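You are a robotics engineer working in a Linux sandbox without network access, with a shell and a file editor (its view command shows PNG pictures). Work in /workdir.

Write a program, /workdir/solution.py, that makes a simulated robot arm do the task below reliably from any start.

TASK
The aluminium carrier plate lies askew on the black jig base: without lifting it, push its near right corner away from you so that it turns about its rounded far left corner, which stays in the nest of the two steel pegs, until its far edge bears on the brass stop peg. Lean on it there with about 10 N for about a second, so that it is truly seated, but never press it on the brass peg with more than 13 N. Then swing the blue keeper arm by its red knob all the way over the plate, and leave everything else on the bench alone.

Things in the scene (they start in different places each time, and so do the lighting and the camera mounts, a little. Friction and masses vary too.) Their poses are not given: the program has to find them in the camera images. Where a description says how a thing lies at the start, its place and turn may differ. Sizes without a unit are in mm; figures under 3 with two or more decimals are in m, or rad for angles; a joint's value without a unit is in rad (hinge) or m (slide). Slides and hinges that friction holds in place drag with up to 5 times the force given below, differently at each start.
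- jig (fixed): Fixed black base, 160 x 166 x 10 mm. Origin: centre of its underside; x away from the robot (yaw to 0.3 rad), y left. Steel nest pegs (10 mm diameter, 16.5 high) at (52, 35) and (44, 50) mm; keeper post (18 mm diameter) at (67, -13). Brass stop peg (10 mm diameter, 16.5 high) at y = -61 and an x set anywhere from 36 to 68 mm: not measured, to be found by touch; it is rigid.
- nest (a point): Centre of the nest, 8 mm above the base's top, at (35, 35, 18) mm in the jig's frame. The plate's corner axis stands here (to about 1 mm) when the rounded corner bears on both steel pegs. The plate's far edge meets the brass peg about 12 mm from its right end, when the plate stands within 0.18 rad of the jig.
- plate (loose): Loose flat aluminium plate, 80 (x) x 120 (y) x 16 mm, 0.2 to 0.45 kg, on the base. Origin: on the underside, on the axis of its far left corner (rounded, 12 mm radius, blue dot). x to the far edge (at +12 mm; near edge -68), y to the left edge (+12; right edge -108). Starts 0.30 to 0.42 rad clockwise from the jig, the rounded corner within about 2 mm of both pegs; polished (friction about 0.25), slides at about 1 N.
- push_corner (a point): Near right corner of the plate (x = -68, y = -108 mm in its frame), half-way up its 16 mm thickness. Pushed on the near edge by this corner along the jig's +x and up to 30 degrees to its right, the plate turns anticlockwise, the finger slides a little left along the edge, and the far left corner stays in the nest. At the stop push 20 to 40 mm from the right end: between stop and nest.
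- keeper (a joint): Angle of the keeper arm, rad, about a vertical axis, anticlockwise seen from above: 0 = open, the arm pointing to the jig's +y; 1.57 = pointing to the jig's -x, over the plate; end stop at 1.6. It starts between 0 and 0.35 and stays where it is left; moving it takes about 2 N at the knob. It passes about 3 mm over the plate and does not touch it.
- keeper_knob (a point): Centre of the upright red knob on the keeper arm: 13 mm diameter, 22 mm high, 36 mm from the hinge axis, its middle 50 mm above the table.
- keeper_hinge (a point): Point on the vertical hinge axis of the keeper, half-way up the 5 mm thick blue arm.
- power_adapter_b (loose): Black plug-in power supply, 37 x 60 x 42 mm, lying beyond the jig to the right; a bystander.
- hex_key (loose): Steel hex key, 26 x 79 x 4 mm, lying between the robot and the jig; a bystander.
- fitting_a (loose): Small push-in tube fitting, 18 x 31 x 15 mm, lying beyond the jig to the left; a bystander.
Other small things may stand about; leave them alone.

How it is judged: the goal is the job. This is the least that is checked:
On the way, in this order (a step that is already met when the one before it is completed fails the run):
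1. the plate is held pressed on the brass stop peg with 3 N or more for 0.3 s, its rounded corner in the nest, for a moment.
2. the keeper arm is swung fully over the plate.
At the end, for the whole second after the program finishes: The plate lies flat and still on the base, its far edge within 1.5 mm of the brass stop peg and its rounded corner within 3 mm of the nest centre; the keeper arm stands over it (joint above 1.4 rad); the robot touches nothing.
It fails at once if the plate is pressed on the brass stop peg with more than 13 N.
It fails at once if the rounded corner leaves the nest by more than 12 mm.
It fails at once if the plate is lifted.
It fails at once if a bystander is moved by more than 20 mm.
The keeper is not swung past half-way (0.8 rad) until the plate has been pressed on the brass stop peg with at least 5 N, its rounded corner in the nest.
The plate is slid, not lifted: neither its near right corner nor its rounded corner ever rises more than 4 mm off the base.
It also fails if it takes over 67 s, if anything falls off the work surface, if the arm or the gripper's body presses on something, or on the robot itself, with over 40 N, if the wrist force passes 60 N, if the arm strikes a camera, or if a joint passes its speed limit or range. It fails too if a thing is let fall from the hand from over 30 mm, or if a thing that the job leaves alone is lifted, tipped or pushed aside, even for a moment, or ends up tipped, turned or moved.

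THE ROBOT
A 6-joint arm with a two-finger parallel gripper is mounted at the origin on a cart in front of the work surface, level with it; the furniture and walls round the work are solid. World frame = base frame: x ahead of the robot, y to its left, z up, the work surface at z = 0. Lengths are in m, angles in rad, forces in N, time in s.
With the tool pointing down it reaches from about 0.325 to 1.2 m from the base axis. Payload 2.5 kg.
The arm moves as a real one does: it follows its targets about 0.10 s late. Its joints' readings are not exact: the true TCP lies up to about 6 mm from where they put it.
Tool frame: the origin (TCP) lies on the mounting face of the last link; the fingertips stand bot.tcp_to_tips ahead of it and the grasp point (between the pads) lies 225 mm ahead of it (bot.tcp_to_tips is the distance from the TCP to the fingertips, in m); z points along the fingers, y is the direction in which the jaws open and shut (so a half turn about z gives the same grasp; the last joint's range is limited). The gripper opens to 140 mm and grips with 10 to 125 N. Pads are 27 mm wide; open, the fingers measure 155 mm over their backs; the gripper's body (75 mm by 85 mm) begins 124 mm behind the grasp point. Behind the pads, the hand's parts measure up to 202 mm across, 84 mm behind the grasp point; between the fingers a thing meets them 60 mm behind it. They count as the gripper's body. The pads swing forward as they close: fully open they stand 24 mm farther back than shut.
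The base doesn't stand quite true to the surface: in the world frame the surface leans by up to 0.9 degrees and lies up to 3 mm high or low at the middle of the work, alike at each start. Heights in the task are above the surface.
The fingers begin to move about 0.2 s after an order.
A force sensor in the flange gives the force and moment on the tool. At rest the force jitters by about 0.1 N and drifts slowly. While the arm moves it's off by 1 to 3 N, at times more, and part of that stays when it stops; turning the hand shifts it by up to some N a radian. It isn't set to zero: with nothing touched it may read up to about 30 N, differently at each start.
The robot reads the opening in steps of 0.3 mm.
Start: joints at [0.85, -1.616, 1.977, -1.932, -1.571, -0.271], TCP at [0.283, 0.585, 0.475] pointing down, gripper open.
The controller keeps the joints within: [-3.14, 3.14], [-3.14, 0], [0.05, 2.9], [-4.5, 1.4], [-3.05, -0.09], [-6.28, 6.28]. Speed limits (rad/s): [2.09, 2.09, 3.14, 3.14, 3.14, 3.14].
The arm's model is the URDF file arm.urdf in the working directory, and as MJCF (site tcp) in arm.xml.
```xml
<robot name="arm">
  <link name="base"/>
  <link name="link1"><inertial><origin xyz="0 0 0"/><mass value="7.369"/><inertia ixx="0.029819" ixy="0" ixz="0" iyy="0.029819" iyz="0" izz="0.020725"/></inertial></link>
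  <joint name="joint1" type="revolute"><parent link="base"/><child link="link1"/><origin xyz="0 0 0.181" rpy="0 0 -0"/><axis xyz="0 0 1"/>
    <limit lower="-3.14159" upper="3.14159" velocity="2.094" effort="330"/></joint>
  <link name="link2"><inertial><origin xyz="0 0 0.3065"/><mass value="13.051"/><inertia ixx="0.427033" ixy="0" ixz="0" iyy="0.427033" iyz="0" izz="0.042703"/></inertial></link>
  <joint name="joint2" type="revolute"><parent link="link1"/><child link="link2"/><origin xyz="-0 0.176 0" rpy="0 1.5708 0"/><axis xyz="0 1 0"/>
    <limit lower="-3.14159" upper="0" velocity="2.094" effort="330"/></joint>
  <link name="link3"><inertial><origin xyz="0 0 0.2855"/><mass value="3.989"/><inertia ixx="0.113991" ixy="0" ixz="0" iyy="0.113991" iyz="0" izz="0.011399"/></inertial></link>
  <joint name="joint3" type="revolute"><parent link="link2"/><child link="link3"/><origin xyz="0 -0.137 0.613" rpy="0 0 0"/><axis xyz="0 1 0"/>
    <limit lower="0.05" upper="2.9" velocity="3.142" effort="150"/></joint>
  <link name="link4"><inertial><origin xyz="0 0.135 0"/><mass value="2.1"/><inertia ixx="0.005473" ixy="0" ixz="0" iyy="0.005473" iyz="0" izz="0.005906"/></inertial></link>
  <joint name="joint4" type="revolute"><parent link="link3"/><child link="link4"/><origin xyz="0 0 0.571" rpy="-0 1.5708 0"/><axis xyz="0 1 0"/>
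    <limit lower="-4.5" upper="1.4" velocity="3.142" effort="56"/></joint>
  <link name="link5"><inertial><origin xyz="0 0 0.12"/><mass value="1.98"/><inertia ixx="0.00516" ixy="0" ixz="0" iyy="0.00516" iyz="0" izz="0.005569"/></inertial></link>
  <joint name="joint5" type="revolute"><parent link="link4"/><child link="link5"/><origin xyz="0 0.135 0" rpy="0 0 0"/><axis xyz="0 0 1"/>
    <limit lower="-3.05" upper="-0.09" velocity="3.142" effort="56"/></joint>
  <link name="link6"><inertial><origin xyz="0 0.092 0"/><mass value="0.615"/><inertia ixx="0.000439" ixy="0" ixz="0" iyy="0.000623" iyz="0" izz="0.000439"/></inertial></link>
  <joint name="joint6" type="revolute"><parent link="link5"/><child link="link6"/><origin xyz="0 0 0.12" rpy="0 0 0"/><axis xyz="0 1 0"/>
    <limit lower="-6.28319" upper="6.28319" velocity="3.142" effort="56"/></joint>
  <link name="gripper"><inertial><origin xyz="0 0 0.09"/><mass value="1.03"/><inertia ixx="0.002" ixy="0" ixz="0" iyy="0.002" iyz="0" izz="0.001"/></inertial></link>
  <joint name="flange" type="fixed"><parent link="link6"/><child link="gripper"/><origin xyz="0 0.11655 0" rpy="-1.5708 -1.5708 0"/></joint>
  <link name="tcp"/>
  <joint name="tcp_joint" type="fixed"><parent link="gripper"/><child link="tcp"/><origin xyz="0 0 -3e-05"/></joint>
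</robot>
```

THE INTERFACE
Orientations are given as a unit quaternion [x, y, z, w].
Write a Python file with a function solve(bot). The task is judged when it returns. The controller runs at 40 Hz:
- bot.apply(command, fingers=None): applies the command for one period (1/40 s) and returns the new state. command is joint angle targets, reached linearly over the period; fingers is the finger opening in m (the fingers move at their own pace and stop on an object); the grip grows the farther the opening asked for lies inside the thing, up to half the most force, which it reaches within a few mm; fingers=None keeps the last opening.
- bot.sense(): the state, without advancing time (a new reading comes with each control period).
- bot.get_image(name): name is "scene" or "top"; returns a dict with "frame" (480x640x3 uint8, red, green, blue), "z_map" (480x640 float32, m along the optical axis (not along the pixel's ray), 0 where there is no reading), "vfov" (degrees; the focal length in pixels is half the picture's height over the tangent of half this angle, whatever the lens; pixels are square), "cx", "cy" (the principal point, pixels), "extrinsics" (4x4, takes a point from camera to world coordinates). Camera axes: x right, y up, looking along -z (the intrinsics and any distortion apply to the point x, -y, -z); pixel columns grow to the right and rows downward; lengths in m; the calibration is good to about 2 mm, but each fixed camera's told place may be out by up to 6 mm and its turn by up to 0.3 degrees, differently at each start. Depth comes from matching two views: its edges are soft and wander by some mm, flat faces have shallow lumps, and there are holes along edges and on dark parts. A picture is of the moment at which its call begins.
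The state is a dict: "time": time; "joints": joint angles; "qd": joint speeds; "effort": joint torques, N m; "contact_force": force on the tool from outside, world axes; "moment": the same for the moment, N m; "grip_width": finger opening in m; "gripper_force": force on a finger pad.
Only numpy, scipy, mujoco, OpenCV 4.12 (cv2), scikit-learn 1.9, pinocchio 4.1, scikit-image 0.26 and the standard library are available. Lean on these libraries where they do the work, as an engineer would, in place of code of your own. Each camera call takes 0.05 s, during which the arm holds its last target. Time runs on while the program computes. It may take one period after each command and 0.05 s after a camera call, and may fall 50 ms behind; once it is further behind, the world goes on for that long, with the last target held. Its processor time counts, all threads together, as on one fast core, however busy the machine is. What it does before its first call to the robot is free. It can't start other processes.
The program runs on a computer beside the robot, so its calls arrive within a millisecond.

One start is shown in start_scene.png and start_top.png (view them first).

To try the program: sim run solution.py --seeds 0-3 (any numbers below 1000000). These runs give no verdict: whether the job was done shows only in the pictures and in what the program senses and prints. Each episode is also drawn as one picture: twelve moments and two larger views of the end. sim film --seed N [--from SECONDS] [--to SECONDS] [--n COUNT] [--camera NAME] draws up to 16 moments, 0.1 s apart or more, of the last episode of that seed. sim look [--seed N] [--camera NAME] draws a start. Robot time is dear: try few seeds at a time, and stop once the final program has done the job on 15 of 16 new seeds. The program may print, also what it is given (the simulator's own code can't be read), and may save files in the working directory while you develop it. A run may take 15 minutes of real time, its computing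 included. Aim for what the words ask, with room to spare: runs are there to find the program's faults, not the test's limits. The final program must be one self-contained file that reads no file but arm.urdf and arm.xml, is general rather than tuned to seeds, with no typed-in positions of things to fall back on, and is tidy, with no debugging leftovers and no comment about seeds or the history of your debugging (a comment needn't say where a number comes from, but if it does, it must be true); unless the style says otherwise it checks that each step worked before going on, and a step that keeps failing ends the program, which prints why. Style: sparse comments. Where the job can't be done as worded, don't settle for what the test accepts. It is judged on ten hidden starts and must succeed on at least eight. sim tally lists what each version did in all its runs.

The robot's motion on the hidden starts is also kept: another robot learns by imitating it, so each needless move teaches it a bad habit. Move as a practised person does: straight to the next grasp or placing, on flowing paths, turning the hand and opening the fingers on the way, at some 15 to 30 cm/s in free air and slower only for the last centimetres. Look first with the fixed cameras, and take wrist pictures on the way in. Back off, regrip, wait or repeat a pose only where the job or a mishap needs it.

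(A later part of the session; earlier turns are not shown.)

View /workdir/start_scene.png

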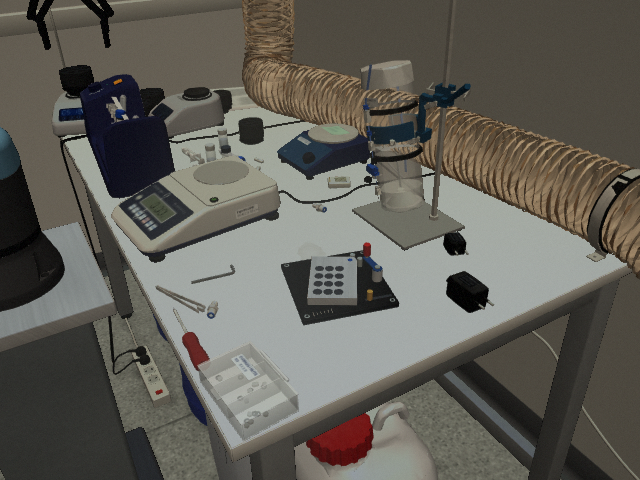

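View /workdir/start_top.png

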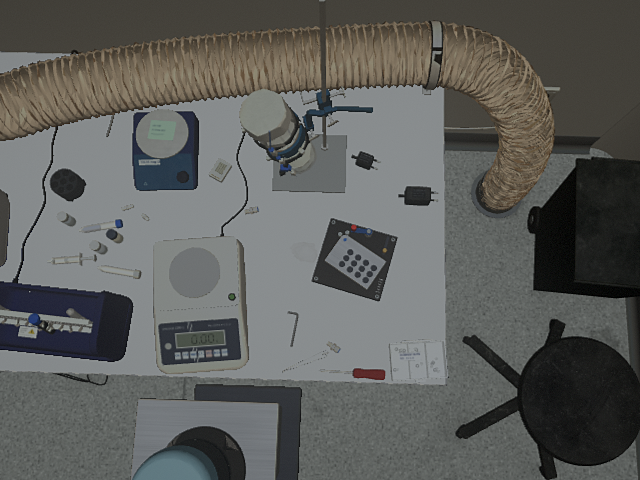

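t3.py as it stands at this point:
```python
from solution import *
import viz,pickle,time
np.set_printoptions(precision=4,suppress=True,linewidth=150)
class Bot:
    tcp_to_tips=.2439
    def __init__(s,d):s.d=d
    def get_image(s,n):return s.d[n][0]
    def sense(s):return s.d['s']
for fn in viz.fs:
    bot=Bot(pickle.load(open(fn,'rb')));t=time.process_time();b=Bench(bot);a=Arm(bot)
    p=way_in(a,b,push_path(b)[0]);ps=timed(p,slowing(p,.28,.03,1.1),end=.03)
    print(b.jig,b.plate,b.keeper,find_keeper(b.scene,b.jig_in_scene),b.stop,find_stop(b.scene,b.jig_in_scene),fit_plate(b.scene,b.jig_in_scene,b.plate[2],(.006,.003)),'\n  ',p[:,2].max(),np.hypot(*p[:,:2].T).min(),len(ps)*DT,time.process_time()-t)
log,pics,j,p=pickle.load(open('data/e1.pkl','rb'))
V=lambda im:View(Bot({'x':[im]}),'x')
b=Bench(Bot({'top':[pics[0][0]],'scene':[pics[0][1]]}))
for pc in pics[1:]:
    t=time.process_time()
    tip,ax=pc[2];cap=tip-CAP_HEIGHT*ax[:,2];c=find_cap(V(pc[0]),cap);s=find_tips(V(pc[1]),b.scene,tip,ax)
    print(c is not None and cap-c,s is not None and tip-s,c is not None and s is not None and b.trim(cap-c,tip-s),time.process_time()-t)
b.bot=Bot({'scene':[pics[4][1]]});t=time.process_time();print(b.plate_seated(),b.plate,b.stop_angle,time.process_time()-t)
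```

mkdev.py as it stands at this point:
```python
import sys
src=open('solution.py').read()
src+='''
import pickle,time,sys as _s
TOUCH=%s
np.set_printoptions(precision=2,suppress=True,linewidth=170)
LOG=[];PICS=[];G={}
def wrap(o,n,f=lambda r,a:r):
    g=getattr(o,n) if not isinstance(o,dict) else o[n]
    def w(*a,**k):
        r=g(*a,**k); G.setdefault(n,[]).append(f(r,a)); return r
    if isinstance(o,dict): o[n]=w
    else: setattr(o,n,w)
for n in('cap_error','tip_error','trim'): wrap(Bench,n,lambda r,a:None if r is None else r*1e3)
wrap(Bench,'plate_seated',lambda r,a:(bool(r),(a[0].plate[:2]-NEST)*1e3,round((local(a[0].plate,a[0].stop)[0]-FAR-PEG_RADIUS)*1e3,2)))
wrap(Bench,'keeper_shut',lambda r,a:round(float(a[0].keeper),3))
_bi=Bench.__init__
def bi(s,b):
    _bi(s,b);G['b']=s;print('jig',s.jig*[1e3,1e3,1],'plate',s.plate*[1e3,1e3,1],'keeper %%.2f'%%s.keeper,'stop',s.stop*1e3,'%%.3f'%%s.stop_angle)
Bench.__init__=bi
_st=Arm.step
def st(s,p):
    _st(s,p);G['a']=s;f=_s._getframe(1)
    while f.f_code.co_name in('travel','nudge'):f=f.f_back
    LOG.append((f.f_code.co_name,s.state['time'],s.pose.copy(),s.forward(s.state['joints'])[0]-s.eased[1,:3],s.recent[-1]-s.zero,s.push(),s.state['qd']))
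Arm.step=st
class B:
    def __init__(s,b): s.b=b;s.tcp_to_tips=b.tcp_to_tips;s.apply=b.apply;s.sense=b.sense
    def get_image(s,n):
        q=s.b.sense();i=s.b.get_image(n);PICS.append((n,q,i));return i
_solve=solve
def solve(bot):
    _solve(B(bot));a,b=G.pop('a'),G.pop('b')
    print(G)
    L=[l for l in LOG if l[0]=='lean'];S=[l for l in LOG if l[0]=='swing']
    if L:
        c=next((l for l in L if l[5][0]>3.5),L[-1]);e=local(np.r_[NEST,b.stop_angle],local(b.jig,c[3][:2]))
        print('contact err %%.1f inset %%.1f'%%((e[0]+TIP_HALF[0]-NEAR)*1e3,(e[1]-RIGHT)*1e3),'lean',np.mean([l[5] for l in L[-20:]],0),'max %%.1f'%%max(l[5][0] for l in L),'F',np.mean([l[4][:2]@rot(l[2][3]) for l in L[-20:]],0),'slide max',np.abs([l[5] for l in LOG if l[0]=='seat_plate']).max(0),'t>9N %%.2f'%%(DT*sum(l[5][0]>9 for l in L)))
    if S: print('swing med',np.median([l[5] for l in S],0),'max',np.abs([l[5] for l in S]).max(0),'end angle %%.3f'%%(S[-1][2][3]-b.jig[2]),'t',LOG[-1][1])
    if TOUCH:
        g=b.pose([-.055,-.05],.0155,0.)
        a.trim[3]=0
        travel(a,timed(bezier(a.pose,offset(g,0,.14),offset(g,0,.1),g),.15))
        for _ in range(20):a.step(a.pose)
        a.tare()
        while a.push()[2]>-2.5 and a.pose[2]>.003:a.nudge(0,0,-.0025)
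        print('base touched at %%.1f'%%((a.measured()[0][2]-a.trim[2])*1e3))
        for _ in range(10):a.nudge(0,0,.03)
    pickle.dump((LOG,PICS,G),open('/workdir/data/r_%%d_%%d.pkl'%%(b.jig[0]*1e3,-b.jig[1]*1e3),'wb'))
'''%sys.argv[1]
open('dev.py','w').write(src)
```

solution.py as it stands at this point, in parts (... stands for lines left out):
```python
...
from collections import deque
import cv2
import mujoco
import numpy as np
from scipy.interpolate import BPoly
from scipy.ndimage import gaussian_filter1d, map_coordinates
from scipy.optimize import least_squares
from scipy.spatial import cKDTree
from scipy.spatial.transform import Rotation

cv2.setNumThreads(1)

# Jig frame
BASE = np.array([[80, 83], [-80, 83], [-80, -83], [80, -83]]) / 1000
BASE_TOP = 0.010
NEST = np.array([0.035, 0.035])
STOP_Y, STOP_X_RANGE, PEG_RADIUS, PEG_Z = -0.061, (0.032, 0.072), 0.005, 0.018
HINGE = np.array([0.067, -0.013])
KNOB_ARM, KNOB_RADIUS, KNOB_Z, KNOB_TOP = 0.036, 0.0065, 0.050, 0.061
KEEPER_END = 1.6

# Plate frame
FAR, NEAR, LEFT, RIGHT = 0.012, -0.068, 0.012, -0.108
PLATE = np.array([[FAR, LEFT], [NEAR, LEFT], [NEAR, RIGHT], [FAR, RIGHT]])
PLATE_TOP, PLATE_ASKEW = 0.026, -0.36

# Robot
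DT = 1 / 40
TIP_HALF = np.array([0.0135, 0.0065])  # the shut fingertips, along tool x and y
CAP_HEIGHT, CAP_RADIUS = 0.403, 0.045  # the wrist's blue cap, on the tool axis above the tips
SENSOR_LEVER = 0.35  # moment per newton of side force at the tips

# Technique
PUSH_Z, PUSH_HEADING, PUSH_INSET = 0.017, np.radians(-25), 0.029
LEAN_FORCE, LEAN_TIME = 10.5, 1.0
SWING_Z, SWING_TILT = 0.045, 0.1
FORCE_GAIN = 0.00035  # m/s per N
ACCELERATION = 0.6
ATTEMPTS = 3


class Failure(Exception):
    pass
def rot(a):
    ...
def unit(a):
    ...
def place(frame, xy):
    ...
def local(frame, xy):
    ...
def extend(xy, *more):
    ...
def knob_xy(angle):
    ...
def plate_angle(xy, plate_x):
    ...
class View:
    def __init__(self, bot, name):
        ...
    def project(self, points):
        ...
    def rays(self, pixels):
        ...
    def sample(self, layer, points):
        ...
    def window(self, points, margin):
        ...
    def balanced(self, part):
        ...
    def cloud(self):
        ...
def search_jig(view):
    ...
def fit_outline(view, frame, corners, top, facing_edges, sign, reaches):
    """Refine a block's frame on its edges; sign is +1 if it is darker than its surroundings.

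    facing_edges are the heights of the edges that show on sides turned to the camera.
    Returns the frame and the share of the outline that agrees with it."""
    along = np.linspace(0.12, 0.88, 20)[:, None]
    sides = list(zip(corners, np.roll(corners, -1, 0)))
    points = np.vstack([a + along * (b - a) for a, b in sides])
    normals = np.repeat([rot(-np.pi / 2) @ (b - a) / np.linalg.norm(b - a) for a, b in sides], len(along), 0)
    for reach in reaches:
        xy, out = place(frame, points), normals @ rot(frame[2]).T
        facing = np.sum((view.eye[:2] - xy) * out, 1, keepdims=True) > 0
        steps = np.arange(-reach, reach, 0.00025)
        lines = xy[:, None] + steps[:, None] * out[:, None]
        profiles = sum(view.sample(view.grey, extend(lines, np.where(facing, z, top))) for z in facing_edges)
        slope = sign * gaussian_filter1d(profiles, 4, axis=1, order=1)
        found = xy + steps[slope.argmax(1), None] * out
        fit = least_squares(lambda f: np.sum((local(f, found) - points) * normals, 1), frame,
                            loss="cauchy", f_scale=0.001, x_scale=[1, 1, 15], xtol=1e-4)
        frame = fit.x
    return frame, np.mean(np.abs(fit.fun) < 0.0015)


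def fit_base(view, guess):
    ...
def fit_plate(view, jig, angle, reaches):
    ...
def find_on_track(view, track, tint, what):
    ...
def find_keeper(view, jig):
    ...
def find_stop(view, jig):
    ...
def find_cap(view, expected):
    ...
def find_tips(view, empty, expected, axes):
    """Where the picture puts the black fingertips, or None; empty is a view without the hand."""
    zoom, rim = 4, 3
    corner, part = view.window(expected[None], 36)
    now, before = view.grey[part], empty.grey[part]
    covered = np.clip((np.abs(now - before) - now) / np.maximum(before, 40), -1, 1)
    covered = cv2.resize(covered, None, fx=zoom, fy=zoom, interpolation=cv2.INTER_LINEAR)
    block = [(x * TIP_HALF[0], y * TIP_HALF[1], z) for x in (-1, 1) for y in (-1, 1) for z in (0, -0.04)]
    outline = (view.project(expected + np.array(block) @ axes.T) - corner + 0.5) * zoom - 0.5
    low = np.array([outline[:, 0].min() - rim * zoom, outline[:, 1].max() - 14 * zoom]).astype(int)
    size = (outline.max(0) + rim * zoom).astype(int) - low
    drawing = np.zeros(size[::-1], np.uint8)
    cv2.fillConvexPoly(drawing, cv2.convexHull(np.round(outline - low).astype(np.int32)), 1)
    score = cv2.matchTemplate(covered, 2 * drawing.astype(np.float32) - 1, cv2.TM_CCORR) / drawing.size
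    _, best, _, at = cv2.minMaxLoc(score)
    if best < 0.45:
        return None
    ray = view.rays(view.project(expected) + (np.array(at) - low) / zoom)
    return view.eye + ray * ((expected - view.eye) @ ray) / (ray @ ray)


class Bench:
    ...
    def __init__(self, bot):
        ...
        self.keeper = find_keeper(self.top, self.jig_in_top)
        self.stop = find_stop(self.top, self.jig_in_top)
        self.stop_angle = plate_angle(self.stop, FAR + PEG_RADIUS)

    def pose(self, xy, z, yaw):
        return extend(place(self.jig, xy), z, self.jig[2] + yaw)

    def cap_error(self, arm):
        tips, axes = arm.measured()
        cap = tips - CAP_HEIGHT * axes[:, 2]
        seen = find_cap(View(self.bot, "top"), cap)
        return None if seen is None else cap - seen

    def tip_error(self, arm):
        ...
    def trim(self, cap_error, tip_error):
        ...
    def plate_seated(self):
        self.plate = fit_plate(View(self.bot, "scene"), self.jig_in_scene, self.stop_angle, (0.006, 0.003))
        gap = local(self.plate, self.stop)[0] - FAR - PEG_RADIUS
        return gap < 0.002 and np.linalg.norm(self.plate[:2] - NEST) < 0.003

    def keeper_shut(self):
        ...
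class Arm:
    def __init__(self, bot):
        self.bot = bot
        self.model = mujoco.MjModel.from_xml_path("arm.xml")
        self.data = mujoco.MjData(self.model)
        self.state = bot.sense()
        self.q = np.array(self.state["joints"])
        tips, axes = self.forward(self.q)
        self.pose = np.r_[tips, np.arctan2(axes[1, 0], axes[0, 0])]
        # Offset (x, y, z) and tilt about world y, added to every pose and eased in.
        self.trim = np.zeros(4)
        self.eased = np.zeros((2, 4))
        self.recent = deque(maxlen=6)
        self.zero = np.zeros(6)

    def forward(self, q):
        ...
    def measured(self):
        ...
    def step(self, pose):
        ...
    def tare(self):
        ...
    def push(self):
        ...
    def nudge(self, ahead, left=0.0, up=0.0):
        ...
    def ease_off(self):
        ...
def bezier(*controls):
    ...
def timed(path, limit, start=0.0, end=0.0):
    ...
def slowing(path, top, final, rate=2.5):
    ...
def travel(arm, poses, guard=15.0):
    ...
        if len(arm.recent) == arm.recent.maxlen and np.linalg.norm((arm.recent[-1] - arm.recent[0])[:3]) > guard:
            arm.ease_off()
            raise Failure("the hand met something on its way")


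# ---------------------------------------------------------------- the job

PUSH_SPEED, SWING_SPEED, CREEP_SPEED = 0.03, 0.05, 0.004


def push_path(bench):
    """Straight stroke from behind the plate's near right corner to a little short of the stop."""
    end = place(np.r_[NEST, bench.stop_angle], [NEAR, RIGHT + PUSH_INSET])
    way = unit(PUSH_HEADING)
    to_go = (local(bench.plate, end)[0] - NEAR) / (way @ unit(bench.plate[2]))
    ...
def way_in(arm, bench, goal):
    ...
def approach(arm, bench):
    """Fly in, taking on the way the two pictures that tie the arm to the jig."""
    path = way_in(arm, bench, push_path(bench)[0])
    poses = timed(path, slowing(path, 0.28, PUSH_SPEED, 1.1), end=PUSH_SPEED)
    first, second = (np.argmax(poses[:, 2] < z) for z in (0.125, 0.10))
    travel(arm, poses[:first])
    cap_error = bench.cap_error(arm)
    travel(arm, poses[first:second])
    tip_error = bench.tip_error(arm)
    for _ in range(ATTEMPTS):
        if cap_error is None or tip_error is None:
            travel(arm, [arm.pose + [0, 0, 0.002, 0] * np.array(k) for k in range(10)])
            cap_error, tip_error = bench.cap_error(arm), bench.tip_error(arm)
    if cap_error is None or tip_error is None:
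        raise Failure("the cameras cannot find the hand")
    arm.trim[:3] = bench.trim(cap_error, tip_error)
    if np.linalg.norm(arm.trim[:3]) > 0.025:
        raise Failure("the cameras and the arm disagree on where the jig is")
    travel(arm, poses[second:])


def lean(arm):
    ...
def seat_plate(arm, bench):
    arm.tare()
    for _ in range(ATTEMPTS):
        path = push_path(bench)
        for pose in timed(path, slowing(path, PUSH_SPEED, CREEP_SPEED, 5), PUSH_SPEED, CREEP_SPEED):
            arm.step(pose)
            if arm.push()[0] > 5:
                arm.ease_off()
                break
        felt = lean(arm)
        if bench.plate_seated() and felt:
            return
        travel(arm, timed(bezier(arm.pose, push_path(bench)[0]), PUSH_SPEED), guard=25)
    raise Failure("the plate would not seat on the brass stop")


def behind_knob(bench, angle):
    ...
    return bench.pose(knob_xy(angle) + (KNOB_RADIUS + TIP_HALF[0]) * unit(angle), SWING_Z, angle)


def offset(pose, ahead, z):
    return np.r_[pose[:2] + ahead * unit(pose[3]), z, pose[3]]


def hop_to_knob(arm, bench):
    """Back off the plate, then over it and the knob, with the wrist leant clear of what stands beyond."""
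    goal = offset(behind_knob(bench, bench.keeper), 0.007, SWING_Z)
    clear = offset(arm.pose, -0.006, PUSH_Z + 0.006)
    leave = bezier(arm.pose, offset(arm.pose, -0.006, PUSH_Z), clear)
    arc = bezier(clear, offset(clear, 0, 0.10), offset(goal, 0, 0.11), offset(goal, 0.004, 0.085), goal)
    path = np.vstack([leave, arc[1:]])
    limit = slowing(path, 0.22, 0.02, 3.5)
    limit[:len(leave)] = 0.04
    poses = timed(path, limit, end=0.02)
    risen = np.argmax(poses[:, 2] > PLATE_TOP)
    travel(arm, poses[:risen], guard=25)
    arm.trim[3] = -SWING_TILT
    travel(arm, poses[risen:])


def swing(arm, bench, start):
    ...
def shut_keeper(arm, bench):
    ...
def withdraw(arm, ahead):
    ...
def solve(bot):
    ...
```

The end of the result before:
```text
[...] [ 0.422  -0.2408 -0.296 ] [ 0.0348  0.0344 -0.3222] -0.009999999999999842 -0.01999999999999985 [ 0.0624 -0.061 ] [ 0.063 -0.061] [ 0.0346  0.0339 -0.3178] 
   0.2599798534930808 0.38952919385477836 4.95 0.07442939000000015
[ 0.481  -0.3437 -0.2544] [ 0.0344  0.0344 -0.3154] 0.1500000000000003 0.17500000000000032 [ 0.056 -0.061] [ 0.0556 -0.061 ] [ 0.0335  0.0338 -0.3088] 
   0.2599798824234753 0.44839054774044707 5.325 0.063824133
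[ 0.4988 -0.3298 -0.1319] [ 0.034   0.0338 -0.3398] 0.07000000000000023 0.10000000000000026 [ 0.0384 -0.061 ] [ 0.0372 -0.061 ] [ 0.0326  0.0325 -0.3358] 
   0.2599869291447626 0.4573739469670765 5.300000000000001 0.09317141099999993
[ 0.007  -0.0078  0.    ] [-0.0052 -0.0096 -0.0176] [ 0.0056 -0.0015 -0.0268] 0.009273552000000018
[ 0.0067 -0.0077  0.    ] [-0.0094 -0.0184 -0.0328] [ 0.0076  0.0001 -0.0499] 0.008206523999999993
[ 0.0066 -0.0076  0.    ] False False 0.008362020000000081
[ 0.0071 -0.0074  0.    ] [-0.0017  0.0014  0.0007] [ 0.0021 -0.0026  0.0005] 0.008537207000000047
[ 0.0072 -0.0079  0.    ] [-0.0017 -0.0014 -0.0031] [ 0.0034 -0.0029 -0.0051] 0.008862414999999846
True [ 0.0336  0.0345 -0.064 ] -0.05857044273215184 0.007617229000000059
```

```bash
cd /workdir; python - <<'E'
s=open('solution.py').read()
def R(a,b):
    global s
    assert s.count(a)==1,a
    s=s.replace(a,b)
a=s.index("    zoom, rim = 4, 3");b=s.index("    return view.eye + ray * ((expected")
s=s[:a]+'''    zoom, headroom = 4, 110
    corner, part = view.window(expected[None], 22)
    now, before = view.grey[part], empty.grey[part]
    covered = (np.abs(now - before) - now) / np.maximum(before, 40)
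    covered = cv2.resize(np.clip(covered, -1, 1), None, fx=zoom, fy=zoom)
    covered = np.pad(covered, ((headroom, 0), (0, 0)))
    block = [(x * TIP_HALF[0], y * TIP_HALF[1], z) for x in (-1, 1) for y in (-1, 1) for z in (0, -0.06)]
    outline = (view.project(expected + np.array(block) @ axes.T) - corner + 0.5) * zoom - 0.5 + [0, headroom]
    low = outline.min(0).astype(int)
    drawing = np.zeros((outline.max(0).astype(int) + 2 - low)[::-1], np.float32)
    cv2.fillConvexPoly(drawing, cv2.convexHull(np.round(outline - low).astype(np.int32)), 1)
    _, best, _, at = cv2.minMaxLoc(cv2.matchTemplate(covered, drawing, cv2.TM_CCORR))
    if best < 0.3 * drawing.sum() or best < 0.7 * covered[covered > 0.5].sum():
        return None
    ray = view.rays(view.project(expected) + (np.array(at) - low) / zoom)
'''+s[b:]
R('''    first, second = (np.argmax(poses[:, 2] < z) for z in (0.125, 0.10))
    travel(arm, poses[:first])
    cap_error = bench.cap_error(arm)
    travel(arm, poses[first:second])
    tip_error = bench.tip_error(arm)
''','''    first = bench.clearest(poses)
    second = first + 10
    travel(arm, poses[:first])
    tip_error = bench.tip_error(arm)
    travel(arm, poses[first:second])
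    cap_error = bench.cap_error(arm)
''')
R('''    def cap_error(self''','''    def clearest(self, poses):
        """Latest step of the descent at which the fingertips stand against a light background."""
        steps = np.nonzero((poses[:, 2] > 0.11) & (poses[:, 2] < 0.19))[0]
        light = self.scene.sample(cv2.blur(self.scene.grey, (25, 25)), poses[steps - LAG, :3])
        return steps[light > 0.85 * light.max()][-1]

    def cap_error(self''')
R("DT = 1 / 40\n","DT = 1 / 40\nLAG = 4  # periods by which the arm trails its targets\n")
open('solution.py','w').write(s)
E
python t3.py | tail -6; python mkdev.py True; sim run dev.py --seeds 1
```

```text
[ 0.007  -0.0078  0.    ] [-0.0015 -0.001  -0.0024] [ 0.0033 -0.003  -0.0041] 0.010075633999999889
[ 0.0067 -0.0077  0.    ] False False 0.008794251000000086
[ 0.0066 -0.0076  0.    ] False False 0.0077456709999998985
[ 0.0071 -0.0074  0.    ] [-0.0003  0.0021  0.0024] [ 0.0026 -0.003   0.0031] 0.008884725000000149
[ 0.0072 -0.0079  0.    ] [-0.0013 -0.0016 -0.0031] [ 0.0037 -0.003  -0.0052] 0.008504929000000105
True [ 0.0336  0.0345 -0.064 ] -0.05857044273215184 0.007328154999999947
seed 1: stopped at 18.85 s: the program stopped with an error, or used up its computing time (18.85 s)
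  peaks (forces smoothed over 0.04 s; joint_speed as a share of its limit): {'wrist_N': 11.02, 'joint_speed': 0.66}
  printed:
    Traceback (most recent call last):
      File "/workdir/dev.py", line 616, in solve
        pickle.dump((LOG,PICS,G),open('/workdir/data/r_%d_%d.pkl'%(b.jig[0]*1e3,-b.jig[1]*1e3),'wb'))
        ~~~~~~~~~~~^^^^^^^^^^^^^^^^^^^^^^^^^^^^^^^^^^^^^^^^^^^^^^^^^^^^^^^^^^^^^^^^^^^^^^^^^^^^^^^^^^
    _pickle.PicklingError: Can't pickle <class '__main__.Robot'>: attribute lookup Robot on __main__ failed
    jig [ 506.23 -218.52    0.27] plate [34.76 34.09 -0.33] keeper 0.18 stop [ 46.4 -61. ] -0.059
    Plate seated, keeper shut.
    {'tip_error': [array([-1.08, -1.09, -2.94])], 'cap_error': [array([ 7.86, -7.29,  0.  ])], 'trim': [array([ 4.12, -2.32, -5.2 ])], 'plate_seated': [(True, array([-0.38, -0.71]), np.float64(1.7))], 'keeper_shut': [1.595, 1.6]}
    contact err -2.1 inset 31.4 lean [10.26  1.02 -3.7 ] max 10.3 F [-9.6  -1.86] slide max [1.88 1.01 0.91] t>9N 1.05
    swing med [-2.23 -0.25  1.17] max [6.19 0.96 2.76] end angle 1.654 t 14.375
    base touched at 10.4
seed 1 drawn, picture: /workdir/pics/film_8_1.png
1 run
```

View /workdir/pics/film_8_1.png

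```bash
cd /workdir; sed -i "s/_solve(B(bot));a,b=G.pop('a'),G.pop('b')/_solve(B(bot));a,b=G.pop('a'),G.pop('b')/; s/pickle.dump((LOG,PICS,G)/pickle.dump((LOG,[(n,dict(q),dict(i)) for n,q,i in PICS],G)/" mkdev.py; grep -n "Robot" dev.py; sed -i "s/    _st(s,p);G/    _st(s,p);G/" mkdev.py; sed -i "s/        r=g(\*a,\*\*k); G/        r=g(*a,**k); G/" mkdev.py; sed -i "s/    if TOUCH:/    G=dict(G0)\n    if TOUCH:/; s/    print(G)/    G0=dict(globals()['G']);print(G0)/; s/a,b=G.pop('a'),G.pop('b')/a,b=globals()['G'].pop('a'),globals()['G'].pop('b')/" mkdev.py; python mkdev.py True; sim run dev.py --seeds 2-5
```

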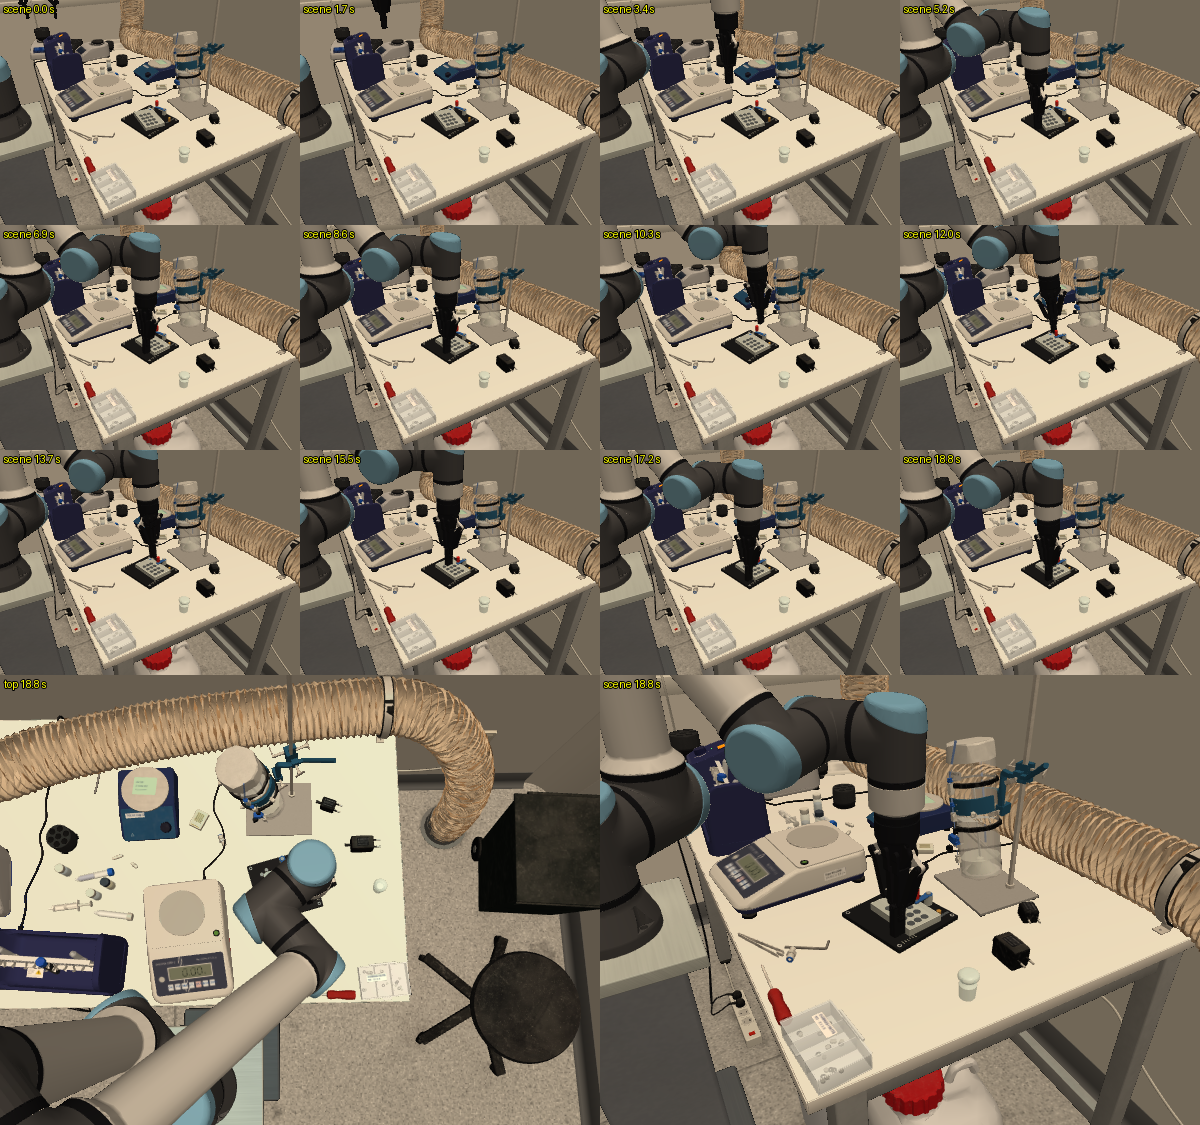

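```text
33:# Robot
seed 2: ran (20.42 s)
  peaks (forces smoothed over 0.04 s; joint_speed as a share of its limit): {'wrist_N': 14.42, 'joint_speed': 0.65}
  printed:
    jig [ 493.3  -269.19   -0.25] plate [34.09 34.27 -0.35] keeper 0.04 stop [ 56. -61.] 0.041
    Plate seated, keeper shut.
    {'tip_error': [array([ 5.06, -4.62, -5.11])], 'cap_error': [array([-0.88, -3.19,  0.  ])], 'trim': [array([ 1.74, -3.37, -5.27])], 'plate_seated': [(True, array([-1.13, -0.71]), np.float64(1.63))], 'keeper_shut': [1.575, 1.6]}
    contact err -2.6 inset 31.9 lean [10.1   1.02 -4.19] max 10.2 F [-9.45 -1.15] slide max [1.61 0.76 0.69] t>9N 1.07
    swing med [-5.72  3.47  3.91] max [9.64 5.38 5.32] end angle 1.633 t 14.65
    base touched at 10.4
seed 3: stopped at 18.02 s: the force at the wrist passed 60 N (18.02 s)
  peaks (forces smoothed over 0.04 s; joint_speed as a share of its limit): {'wrist_N': 62.49, 'joint_speed': 0.29}
  printed:
    jig [ 527.94 -331.72    0.05] plate [34.5  34.39 -0.37] keeper 0.15 stop [ 40.2 -61. ] -0.124
    Stopped: the plate would not seat on the brass stop
    {'tip_error': [array([ 2.46, -2.13, -1.23])], 'cap_error': [array([1.55, 0.5 , 0.  ])], 'trim': [array([ 1.77, -0.39, -1.55])], 'plate_seated': [(False, array([-1.5 , -0.85]), np.float64(2.68)), (False, array([-1.63, -0.77]), np.float64(2.7)), (False, array([-1.47, -0.96]), np.float64(2.58))]}
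    contact err -0.8 inset 31.1 lean [10.21  0.96 -3.83] max 10.3 F [-10.47  -0.75] slide max [10.25  1.6   3.82] t>9N 3.23
seed 4: ran (21.67 s)
  peaks (forces smoothed over 0.04 s; joint_speed as a share of its limit): {'wrist_N': 12.91, 'joint_speed': 0.6}
  printed:
    jig [ 480.93 -343.64   -0.25] plate [34.39 34.41 -0.32] keeper 0.15 stop [ 56. -61.] 0.041
    Plate seated, keeper shut.
    {'tip_error': [None, array([ 4.41, -3.77, -2.32])], 'cap_error': [array([ 7.09, -6.93,  0.  ]), array([ 6.95, -7.  ,  0.  ])], 'trim': [array([ 6.25, -4.31, -4.2 ])], 'plate_seated': [(True, array([-0.98, -0.77]), np.float64(1.2))], 'keeper_shut': [1.59, 1.59]}
    contact err -0.7 inset 31.8 lean [10.18  0.98 -3.83] max 10.2 F [-10.54  -1.76] slide max [1.13 0.6  0.7 ] t>9N 1.12
    swing med [-5.34  5.09  0.69] max [8.66 6.41 4.65] end angle 1.571 t 15.2
    base touched at 8.7
seed 5: stopped at 15.73 s: the force at the wrist passed 60 N (15.73 s)
  peaks (forces smoothed over 0.04 s; joint_speed as a share of its limit): {'wrist_N': 64.84, 'joint_speed': 0.6}
  printed:
    jig [ 498.79 -329.81   -0.13] plate [33.96 33.81 -0.34] keeper 0.07 stop [ 38.4 -61. ] -0.143
    Plate seated, keeper shut.
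    {'tip_error': [array([ 2.7 , -2.91, -2.42])], 'cap_error': [array([ 3.98, -3.01,  0.  ])], 'trim': [array([ 3.49, -2.03, -3.62])], 'plate_seated': [(True, array([-1.48, -1.13]), np.float64(1.6))], 'keeper_shut': [1.585, 1.595]}
    contact err -2.1 inset 31.0 lean [10.07  1.01 -4.42] max 10.1 F [-10.41  -0.88] slide max [1.67 0.83 1.72] t>9N 1.07
    swing med [-2.89  1.86  1.21] max [6.29 2.96 3.3 ] end angle 1.575 t 14.15
seed 2 drawn, picture: /workdir/pics/film_12_2.png
seed 3 drawn, picture: /workdir/pics/film_12_3.png
seed 4 drawn, picture: /workdir/pics/film_12_4.png
seed 5 drawn, picture: /workdir/pics/film_12_5.png
4 run
```

```bash
cd /workdir; ls -la data; sim film --seed 5 --from 13.5 --to 15.7 --n 8; python - <<'E'
s=open('solution.py').read()
def R(a,b):
    global s
    assert s.count(a)==1,a
    s=s.replace(a,b)
R('''        fit = least_squares(lambda f: np.sum((local(f, found) - points) * normals, 1), frame,
                            loss="cauchy", f_scale=0.001, x_scale=[1, 1, 15], xtol=1e-4)
        frame = fit.x
''','''        # The last unknown lets the outline look a little larger or smaller than it is.
        fit = least_squares(lambda f: np.sum((local(f[:3], found) - points) * normals, 1) - f[3], np.r_[frame, 0],
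                            loss="cauchy", f_scale=0.001, x_scale=[1, 1, 15, 1], xtol=1e-4)
        frame = fit.x[:3]
''')
open('solution.py','w').write(s)
E
python t3.py
```

```text
total 150140
drwxr-xr-x 2 agent agent     4096 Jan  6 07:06 .
drwxr-xr-x 4 agent agent     4096 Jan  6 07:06 ..
-rw-r--r-- 1 agent agent 26025515 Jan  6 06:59 e1.pkl
-rw-r--r-- 1 agent agent 12904907 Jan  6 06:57 g_1799218629021.pkl
-rw-r--r-- 1 agent agent 12904907 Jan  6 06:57 g_1799218629065.pkl
-rw-r--r-- 1 agent agent 12904907 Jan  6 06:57 g_1799218629298.pkl
-rw-r--r-- 1 agent agent 12904907 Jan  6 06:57 g_1799218629401.pkl
-rw-r--r-- 1 agent agent 12904907 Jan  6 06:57 g_1799218634481.pkl
-rw-r--r-- 1 agent agent 12904907 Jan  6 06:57 g_1799218634524.pkl
-rw-r--r-- 1 agent agent 19633699 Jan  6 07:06 r_480_343.pkl
-rw-r--r-- 1 agent agent 15315636 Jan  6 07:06 r_493_269.pkl
-rw-r--r-- 1 agent agent 15311297 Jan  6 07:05 r_506_218.pkl
picture: /workdir/pics/part_0_5.png
[ 0.5275 -0.3323  0.0526] [ 0.0345  0.0343 -0.3749] 0.1500000000000003 0.18500000000000033 [ 0.04  -0.061] [ 0.039 -0.061] [ 0.0336  0.0337 -0.3744] 
   0.2599842019267884 0.4749676027366832 5.375 0.10029141200000002
[ 0.506  -0.2187  0.2698] [ 0.0348  0.0341 -0.3303] 0.17500000000000032 0.17500000000000032 [ 0.0466 -0.061 ] [ 0.0462 -0.061 ] [ 0.034   0.0334 -0.3341] 
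   0.25998275076810845 0.45673315458468955 5.050000000000001 0.09705360799999996
[ 0.4931 -0.2692 -0.2474] [ 0.0342  0.0342 -0.3556] 0.0350000000000002 0.055000000000000215 [ 0.056 -0.061] [ 0.0552 -0.061 ] [ 0.0333  0.0335 -0.3435] 
   0.2599792671552318 0.44104577003379836 5.050000000000001 0.0944315480000002
[ 0.4221 -0.2407 -0.2969] [ 0.0348  0.0344 -0.3218] -0.014999999999999847 -0.01999999999999985 [ 0.0624 -0.061 ] [ 0.063 -0.061] [ 0.0345  0.0337 -0.3161] 
   0.2599798534930808 0.3895887113315733 4.95 0.08892626300000006
[ 0.4807 -0.3437 -0.255 ] [ 0.0344  0.0344 -0.3138] 0.1500000000000003 0.1650000000000003 [ 0.0562 -0.061 ] [ 0.0558 -0.061 ] [ 0.0338  0.0339 -0.309 ] 
   0.2599798824234753 0.44835073684299037 5.325 0.10436543000000009
[ 0.4982 -0.3301 -0.1288] [ 0.0341  0.0337 -0.3405] 0.07000000000000023 0.07000000000000023 [ 0.0386 -0.061 ] [ 0.0376 -0.061 ] [ 0.0337  0.0331 -0.3398] 
   0.2599869291447626 0.45718772336586777 5.300000000000001 0.09697708000000005
[ 0.007  -0.0078  0.    ] [-0.0015 -0.001  -0.0024] [ 0.0033 -0.0028 -0.0044] 0.011824333000000076
[ 0.0067 -0.0077  0.    ] False False 0.009304785999999954
[ 0.0066 -0.0076  0.    ] False False 0.012913303000000154
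[ 0.0071 -0.0074  0.    ] [-0.0003  0.0021  0.0024] [ 0.0027 -0.0028  0.0028] 0.012553872000000021
[ 0.0072 -0.0079  0.    ] [-0.0013 -0.0016 -0.0031] [ 0.0038 -0.0028 -0.0055] 0.008808114999999894
True [ 0.034   0.0346 -0.0625] -0.056472639070478614 0.007136389000000021
```

View /workdir/pics/part_0_5.png

```bash
cd /workdir; cat > t5.py <<'E'
exec(open('t3.py').read().split('for fn in')[0])
import glob
V=lambda im:View(Bot({'x':[im]}),'x')
np.set_printoptions(precision=2)
rows=[]
for fn in sorted(glob.glob('data/r_*')):
    try: LOG,P,G=pickle.load(open(fn,'rb'))
    except Exception as e: print(fn,e);continue
    bot=Bot({'top':[P[0][2]],'scene':[P[1][2]],'s':P[0][1]});b=Bench(bot);a=Arm(bot)
    tip,ax=a.forward(P[2][1]['joints']);v=V(P[2][2]);s=find_tips(v,b.scene,tip,ax)
    r=[]
    def crop(v,pt,pts=[]):
        c=v.project(pt).astype(int);o=c-[60,50];im=cv2.resize(v.rgb[o[1]:o[1]+100,o[0]:o[0]+120].astype('u1'),None,fx=5,fy=5,interpolation=0)
        for u in pts: cv2.circle(im,tuple(((v.project(u)-o+.5)*5).astype(int)),2,(0,255,0),-1)
        r.append(im)
    crop(v,tip,[tip]+([s] if s is not None else []))
    b.bot=Bot({'scene':[P[-3][2]]});b.plate_seated();j=b.jig_in_scene
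    print(fn,tip,s is not None and (tip-s)*1e3,(b.plate[:2]-NEST)*1e3,(local(b.plate,b.stop)[0]-.017)*1e3)
    crop(V(P[-3][2]),extend(j[:2],.02),list(extend(place(j,place(b.plate,PLATE)),.026))+[extend(place(j,b.stop),.0265)])
    crop(V(P[-2][2]),extend(j[:2],.02))
    rows.append(np.hstack(r))
    qd=np.abs([l[6] for l in LOG])/[2.09,2.09,3.14,3.14,3.14,3.14];i=qd.max(1).argmax();print(LOG[i][0],LOG[i][1],qd.max(0))
cv2.imwrite('a.png',np.vstack(rows[:4])[...,::-1])
E
python t5.py
```

View /workdir/a.png

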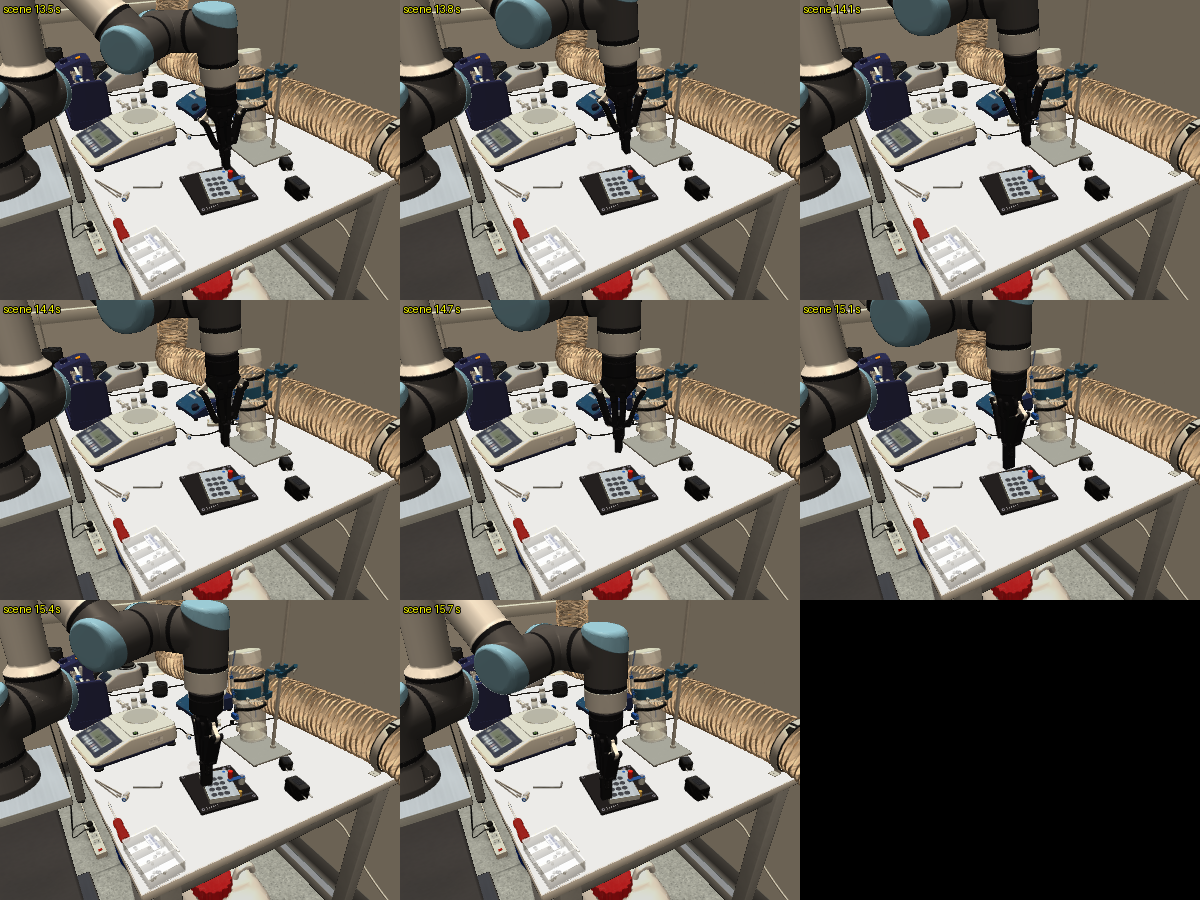

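```text
data/r_480_343.pkl [ 0.4  -0.31  0.13] False [-0.57 -0.59] 1.0435668669584799
solve 15.725 [0.31 0.15 0.08 0.17 0.07 0.6 ]
data/r_493_269.pkl [ 0.42 -0.19  0.17] [ 5.06 -4.62 -5.11] [-0.4  -0.84] 1.0695712247650937
solve 15.175 [0.31 0.16 0.09 0.13 0.07 0.65]
data/r_506_218.pkl Ran out of input
```

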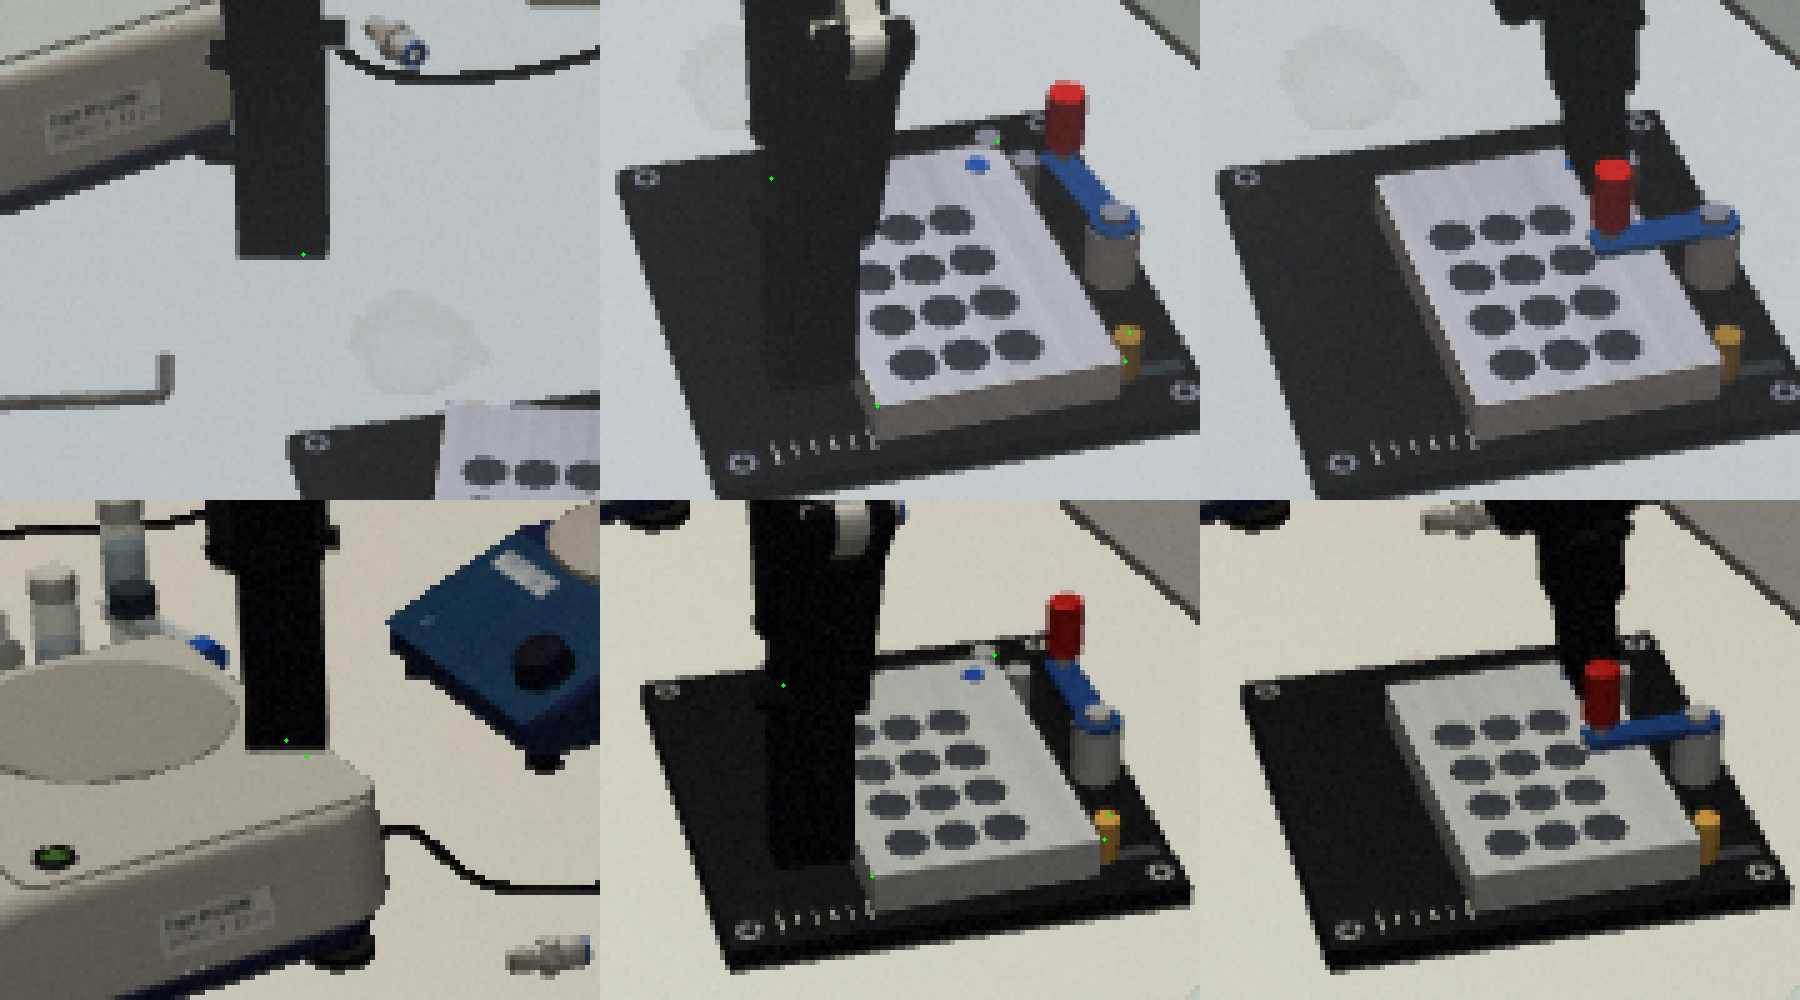

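```bash
cd /workdir; rm data/r_506_218.pkl; python - <<'E'
s=open('solution.py').read()
def R(a,b):
    global s
    assert s.count(a)==1,a
    s=s.replace(a,b)
R("    covered = (np.abs(now - before) - now) / np.maximum(before, 40)\n","""    black = np.percentile(now, 8)
    covered = (np.abs(now - before) - np.abs(now - black)) / np.maximum(before - black, 40)
""")
R("STOP_Y, STOP_X_RANGE, PEG_RADIUS, PEG_Z = -0.061, (0.032, 0.072), 0.005, 0.018\n","STOP_Y, STOP_X_RANGE, PEG_RADIUS = -0.061, (0.032, 0.072), 0.005\nPEG_Z = 0.021  # above its middle, as the lit top shows best\n")
R("KNOB_ARM, KNOB_RADIUS, KNOB_Z, KNOB_TOP = 0.036, 0.0065, 0.050, 0.061","KNOB_ARM, KNOB_RADIUS, KNOB_Z = 0.036, 0.0065, 0.050")
R("np.radians(-25), 0.029","np.radians(-27), 0.026")
R("gap < 0.002 and","gap < 0.0025 and")
R("0.85 * light.max()","0.8 * light.max()")
R("PUSH_SPEED, SWING_SPEED, CREEP_SPEED = 0.03, 0.05, 0.004\n\n\n","")
R("FORCE_GAIN = ","PUSH_SPEED, SWING_SPEED, CREEP_SPEED = 0.03, 0.05, 0.004\nFORCE_GAIN = ")
R("self.zero = np.zeros(6)","self.zero = np.r_[self.state[\"contact_force\"], self.state[\"moment\"]]")
a=s.index("    for _ in range(ATTEMPTS):\n        if cap_error is None");b=s.index("    arm.trim[:3] =")
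s=s[:a]+'''    retries = 0
    while cap_error is None or tip_error is None:
        retries += 1
        if retries > ATTEMPTS:
            raise Failure("the cameras cannot find the hand")
        travel(arm, timed(bezier(arm.pose, arm.pose + [0, 0, 0.02, 0]), 0.1))
        tip_error, cap_error = bench.tip_error(arm), bench.cap_error(arm)
    if retries:
        travel(arm, timed(bezier(arm.pose, poses[second - 1]), 0.1))
'''+s[b:]
a=s.index("def hop_to_knob")
s=s[:a]+'''def hop_to_knob(arm, bench, back_off):
    """Back away, then arc over the knob and down behind it."""
    goal = offset(behind_knob(bench, bench.keeper), 0.004, SWING_Z)
    away = offset(arm.pose, back_off, arm.pose[2])
    clear, above = offset(away, 0, away[2] + 0.006), offset(goal, 0.005, SWING_Z + 0.007)
    leave = bezier(arm.pose, away, clear)
    arc = bezier(clear, offset(clear, 0, 0.10), offset(above, 0, 0.105), offset(above, 0, 0.09), above)
    path = np.vstack([leave, arc[1:], bezier(above, offset(above, 0, SWING_Z), goal)[1:]])
    limit = slowing(path, 0.22, 0.02, 3.5)
    limit[:len(leave)] = 0.04
    poses = timed(path, limit, end=0.02)
    risen = np.argmax(poses[:, 2] > PLATE_TOP)
    travel(arm, poses[:risen], guard=25)
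    arm.trim[3] = -SWING_TILT  # keeps the wrist away from whatever stands beyond the jig
    travel(arm, poses[risen:])


def swing(arm, bench):
    """Draw the knob round, then feel for the keeper's end stop."""
    slow_from = KEEPER_END - 0.1
    arc = behind_knob(bench, np.linspace(min(bench.keeper, slow_from - 0.05), slow_from, 200))
    path = np.vstack([bezier(arm.pose, arc[0]), arc[1:]])
    limit = slowing(path, SWING_SPEED, CREEP_SPEED, 5)
    limit[:-len(arc)] = 0.02
    drag = deque(maxlen=10)
    for pose in timed(path, limit, 0.02, CREEP_SPEED):
        arm.step(pose)
        drag.append(-arm.push()[0])
        if np.linalg.norm(arm.push()) > 28:
            arm.ease_off()
            return
    for angle in np.arange(slow_from, KEEPER_END + 0.15, 0.004):
        arm.step(behind_knob(bench, angle))
        if -arm.push()[0] > np.median(drag) + 3:
            return


def shut_keeper(arm, bench):
    for attempt in range(ATTEMPTS):
        hop_to_knob(arm, bench, 0.006 if attempt else -0.006)
        arm.tare()
        swing(arm, bench)
        if bench.keeper_shut():
            return
    raise Failure("the keeper would not swing over the plate")


def withdraw(arm):
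    """Back away from whatever the fingers press on, and rise."""
    away = offset(arm.pose, -0.012 * np.sign(arm.push()[0]), arm.pose[2])
    path = bezier(arm.pose, away, offset(away, 0, away[2] + 0.01), offset(away, 0, away[2] + 0.08))
    for pose in timed(path, 0.18):
        arm.step(pose)
    for _ in range(LAG):
        arm.step(arm.pose)


def solve(bot):
    arm = Arm(bot)
    try:
        bench = Bench(bot)
        approach(arm, bench)
        try:
            seat_plate(arm, bench)
            shut_keeper(arm, bench)
        finally:
            withdraw(arm)
        if not (bench.plate_seated() and bench.keeper_shut()):
            raise Failure("the plate or the keeper did not stay in place")
        print("Plate seated, keeper shut.")
    except Failure as why:
        print(f"Stopped: {why}")
'''
open('solution.py','w').write(s)
E
python t5.py; cat > t6.py <<'E'
import solution as S
from solution import *
class A: pass
for sa in(-.17,.16):
  for k in(0,.35):
    b=Bench.__new__(Bench);b.jig=np.zeros(3);b.keeper=k;b.stop_angle=sa;b.plate=np.r_[NEST,-.42]
    pp=push_path(b);a=A();a.pose=pp[-1]+np.r_[.005*unit(sa),0,0];a.trim=np.zeros(4);P=[]
    S.travel=lambda arm,p,guard=0:P.extend(p)
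    hop_to_knob(a,b,-.006);P=np.array(P)
    from scipy.signal import lfilter
    P=P[0]+lfilter([.25],[1,-.75],P-P[0],axis=0)
    d=[];dp=[]
    for p in P:
        q=np.maximum(np.abs(local(p[[0,1,3]],knob_xy(k)))-TIP_HALF,0);d.append(np.hypot(max(np.linalg.norm(q)-.0065,0),max(p[2]-.061,0)) if p[2]>.048 else 9)
        e=NEAR-local(np.r_[NEST,sa],p[:2])[0]-.0135
        if p[2]>.02:dp.append(np.hypot(max(e,0),max(p[2]-.026,0)))
    c=local(b.plate,pp[0,:2]+.0135*unit(pp[0,3]))
    print(sa,k,'knob clr %.1f plate clr %.1f'%(min(d)*1e3,min(dp)*1e3),len(P)*DT,P[:,2].max(),'start gap/inset',(NEAR-c[0])*1e3,(c[1]-RIGHT)*1e3)
E
python t6.py
python - <<'E'
s=open('/workdir/mkdev.py').read()
a=s.index("    if TOUCH:");b=s.index("    pickle.dump")
s=s[:a]+s[b:]
s=s.replace("_bi=Bench","wrap(globals(),'fit_outline',lambda r,a:round(float(r[1]),2))\n_bi=Bench").replace("round((local(a[0].plate,a[0].stop)[0]-FAR-PEG_RADIUS)*1e3,2)","round(float(local(a[0].plate,a[0].stop)[0]-FAR-PEG_RADIUS)*1e3,2)")
open('/workdir/mkdev.py','w').write(s)
E
```

```text
data/r_480_343.pkl [ 0.4  -0.31  0.13] [ 4.94 -3.67 -2.09] [-0.5  -0.62] 0.3944038732230648
solve 15.725 [0.31 0.15 0.08 0.17 0.07 0.6 ]
data/r_493_269.pkl [ 0.42 -0.19  0.17] [ 5.15 -4.47 -4.73] [-0.44 -0.83] 0.2610080882048844
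solve 15.175 [0.31 0.16 0.09 0.13 0.07 0.65]
-0.17 0 knob clr 7.6 plate clr 4.7 1.9000000000000001 0.09052625210591156 start gap/inset 6.990813023887335 13.233039755268406
-0.17 0.35 knob clr 7.5 plate clr 4.7 1.85 0.09035677660522773 start gap/inset 6.990813023887335 13.233039755268406
0.16 0 knob clr 7.8 plate clr 4.0 1.85 0.09032728091568847 start gap/inset 6.990813023887335 5.3778426457159885
0.16 0.35 knob clr 7.7 plate clr 4.0 1.8250000000000002 0.09023339725229058 start gap/inset 6.990813023887335 5.3778426457159885
```

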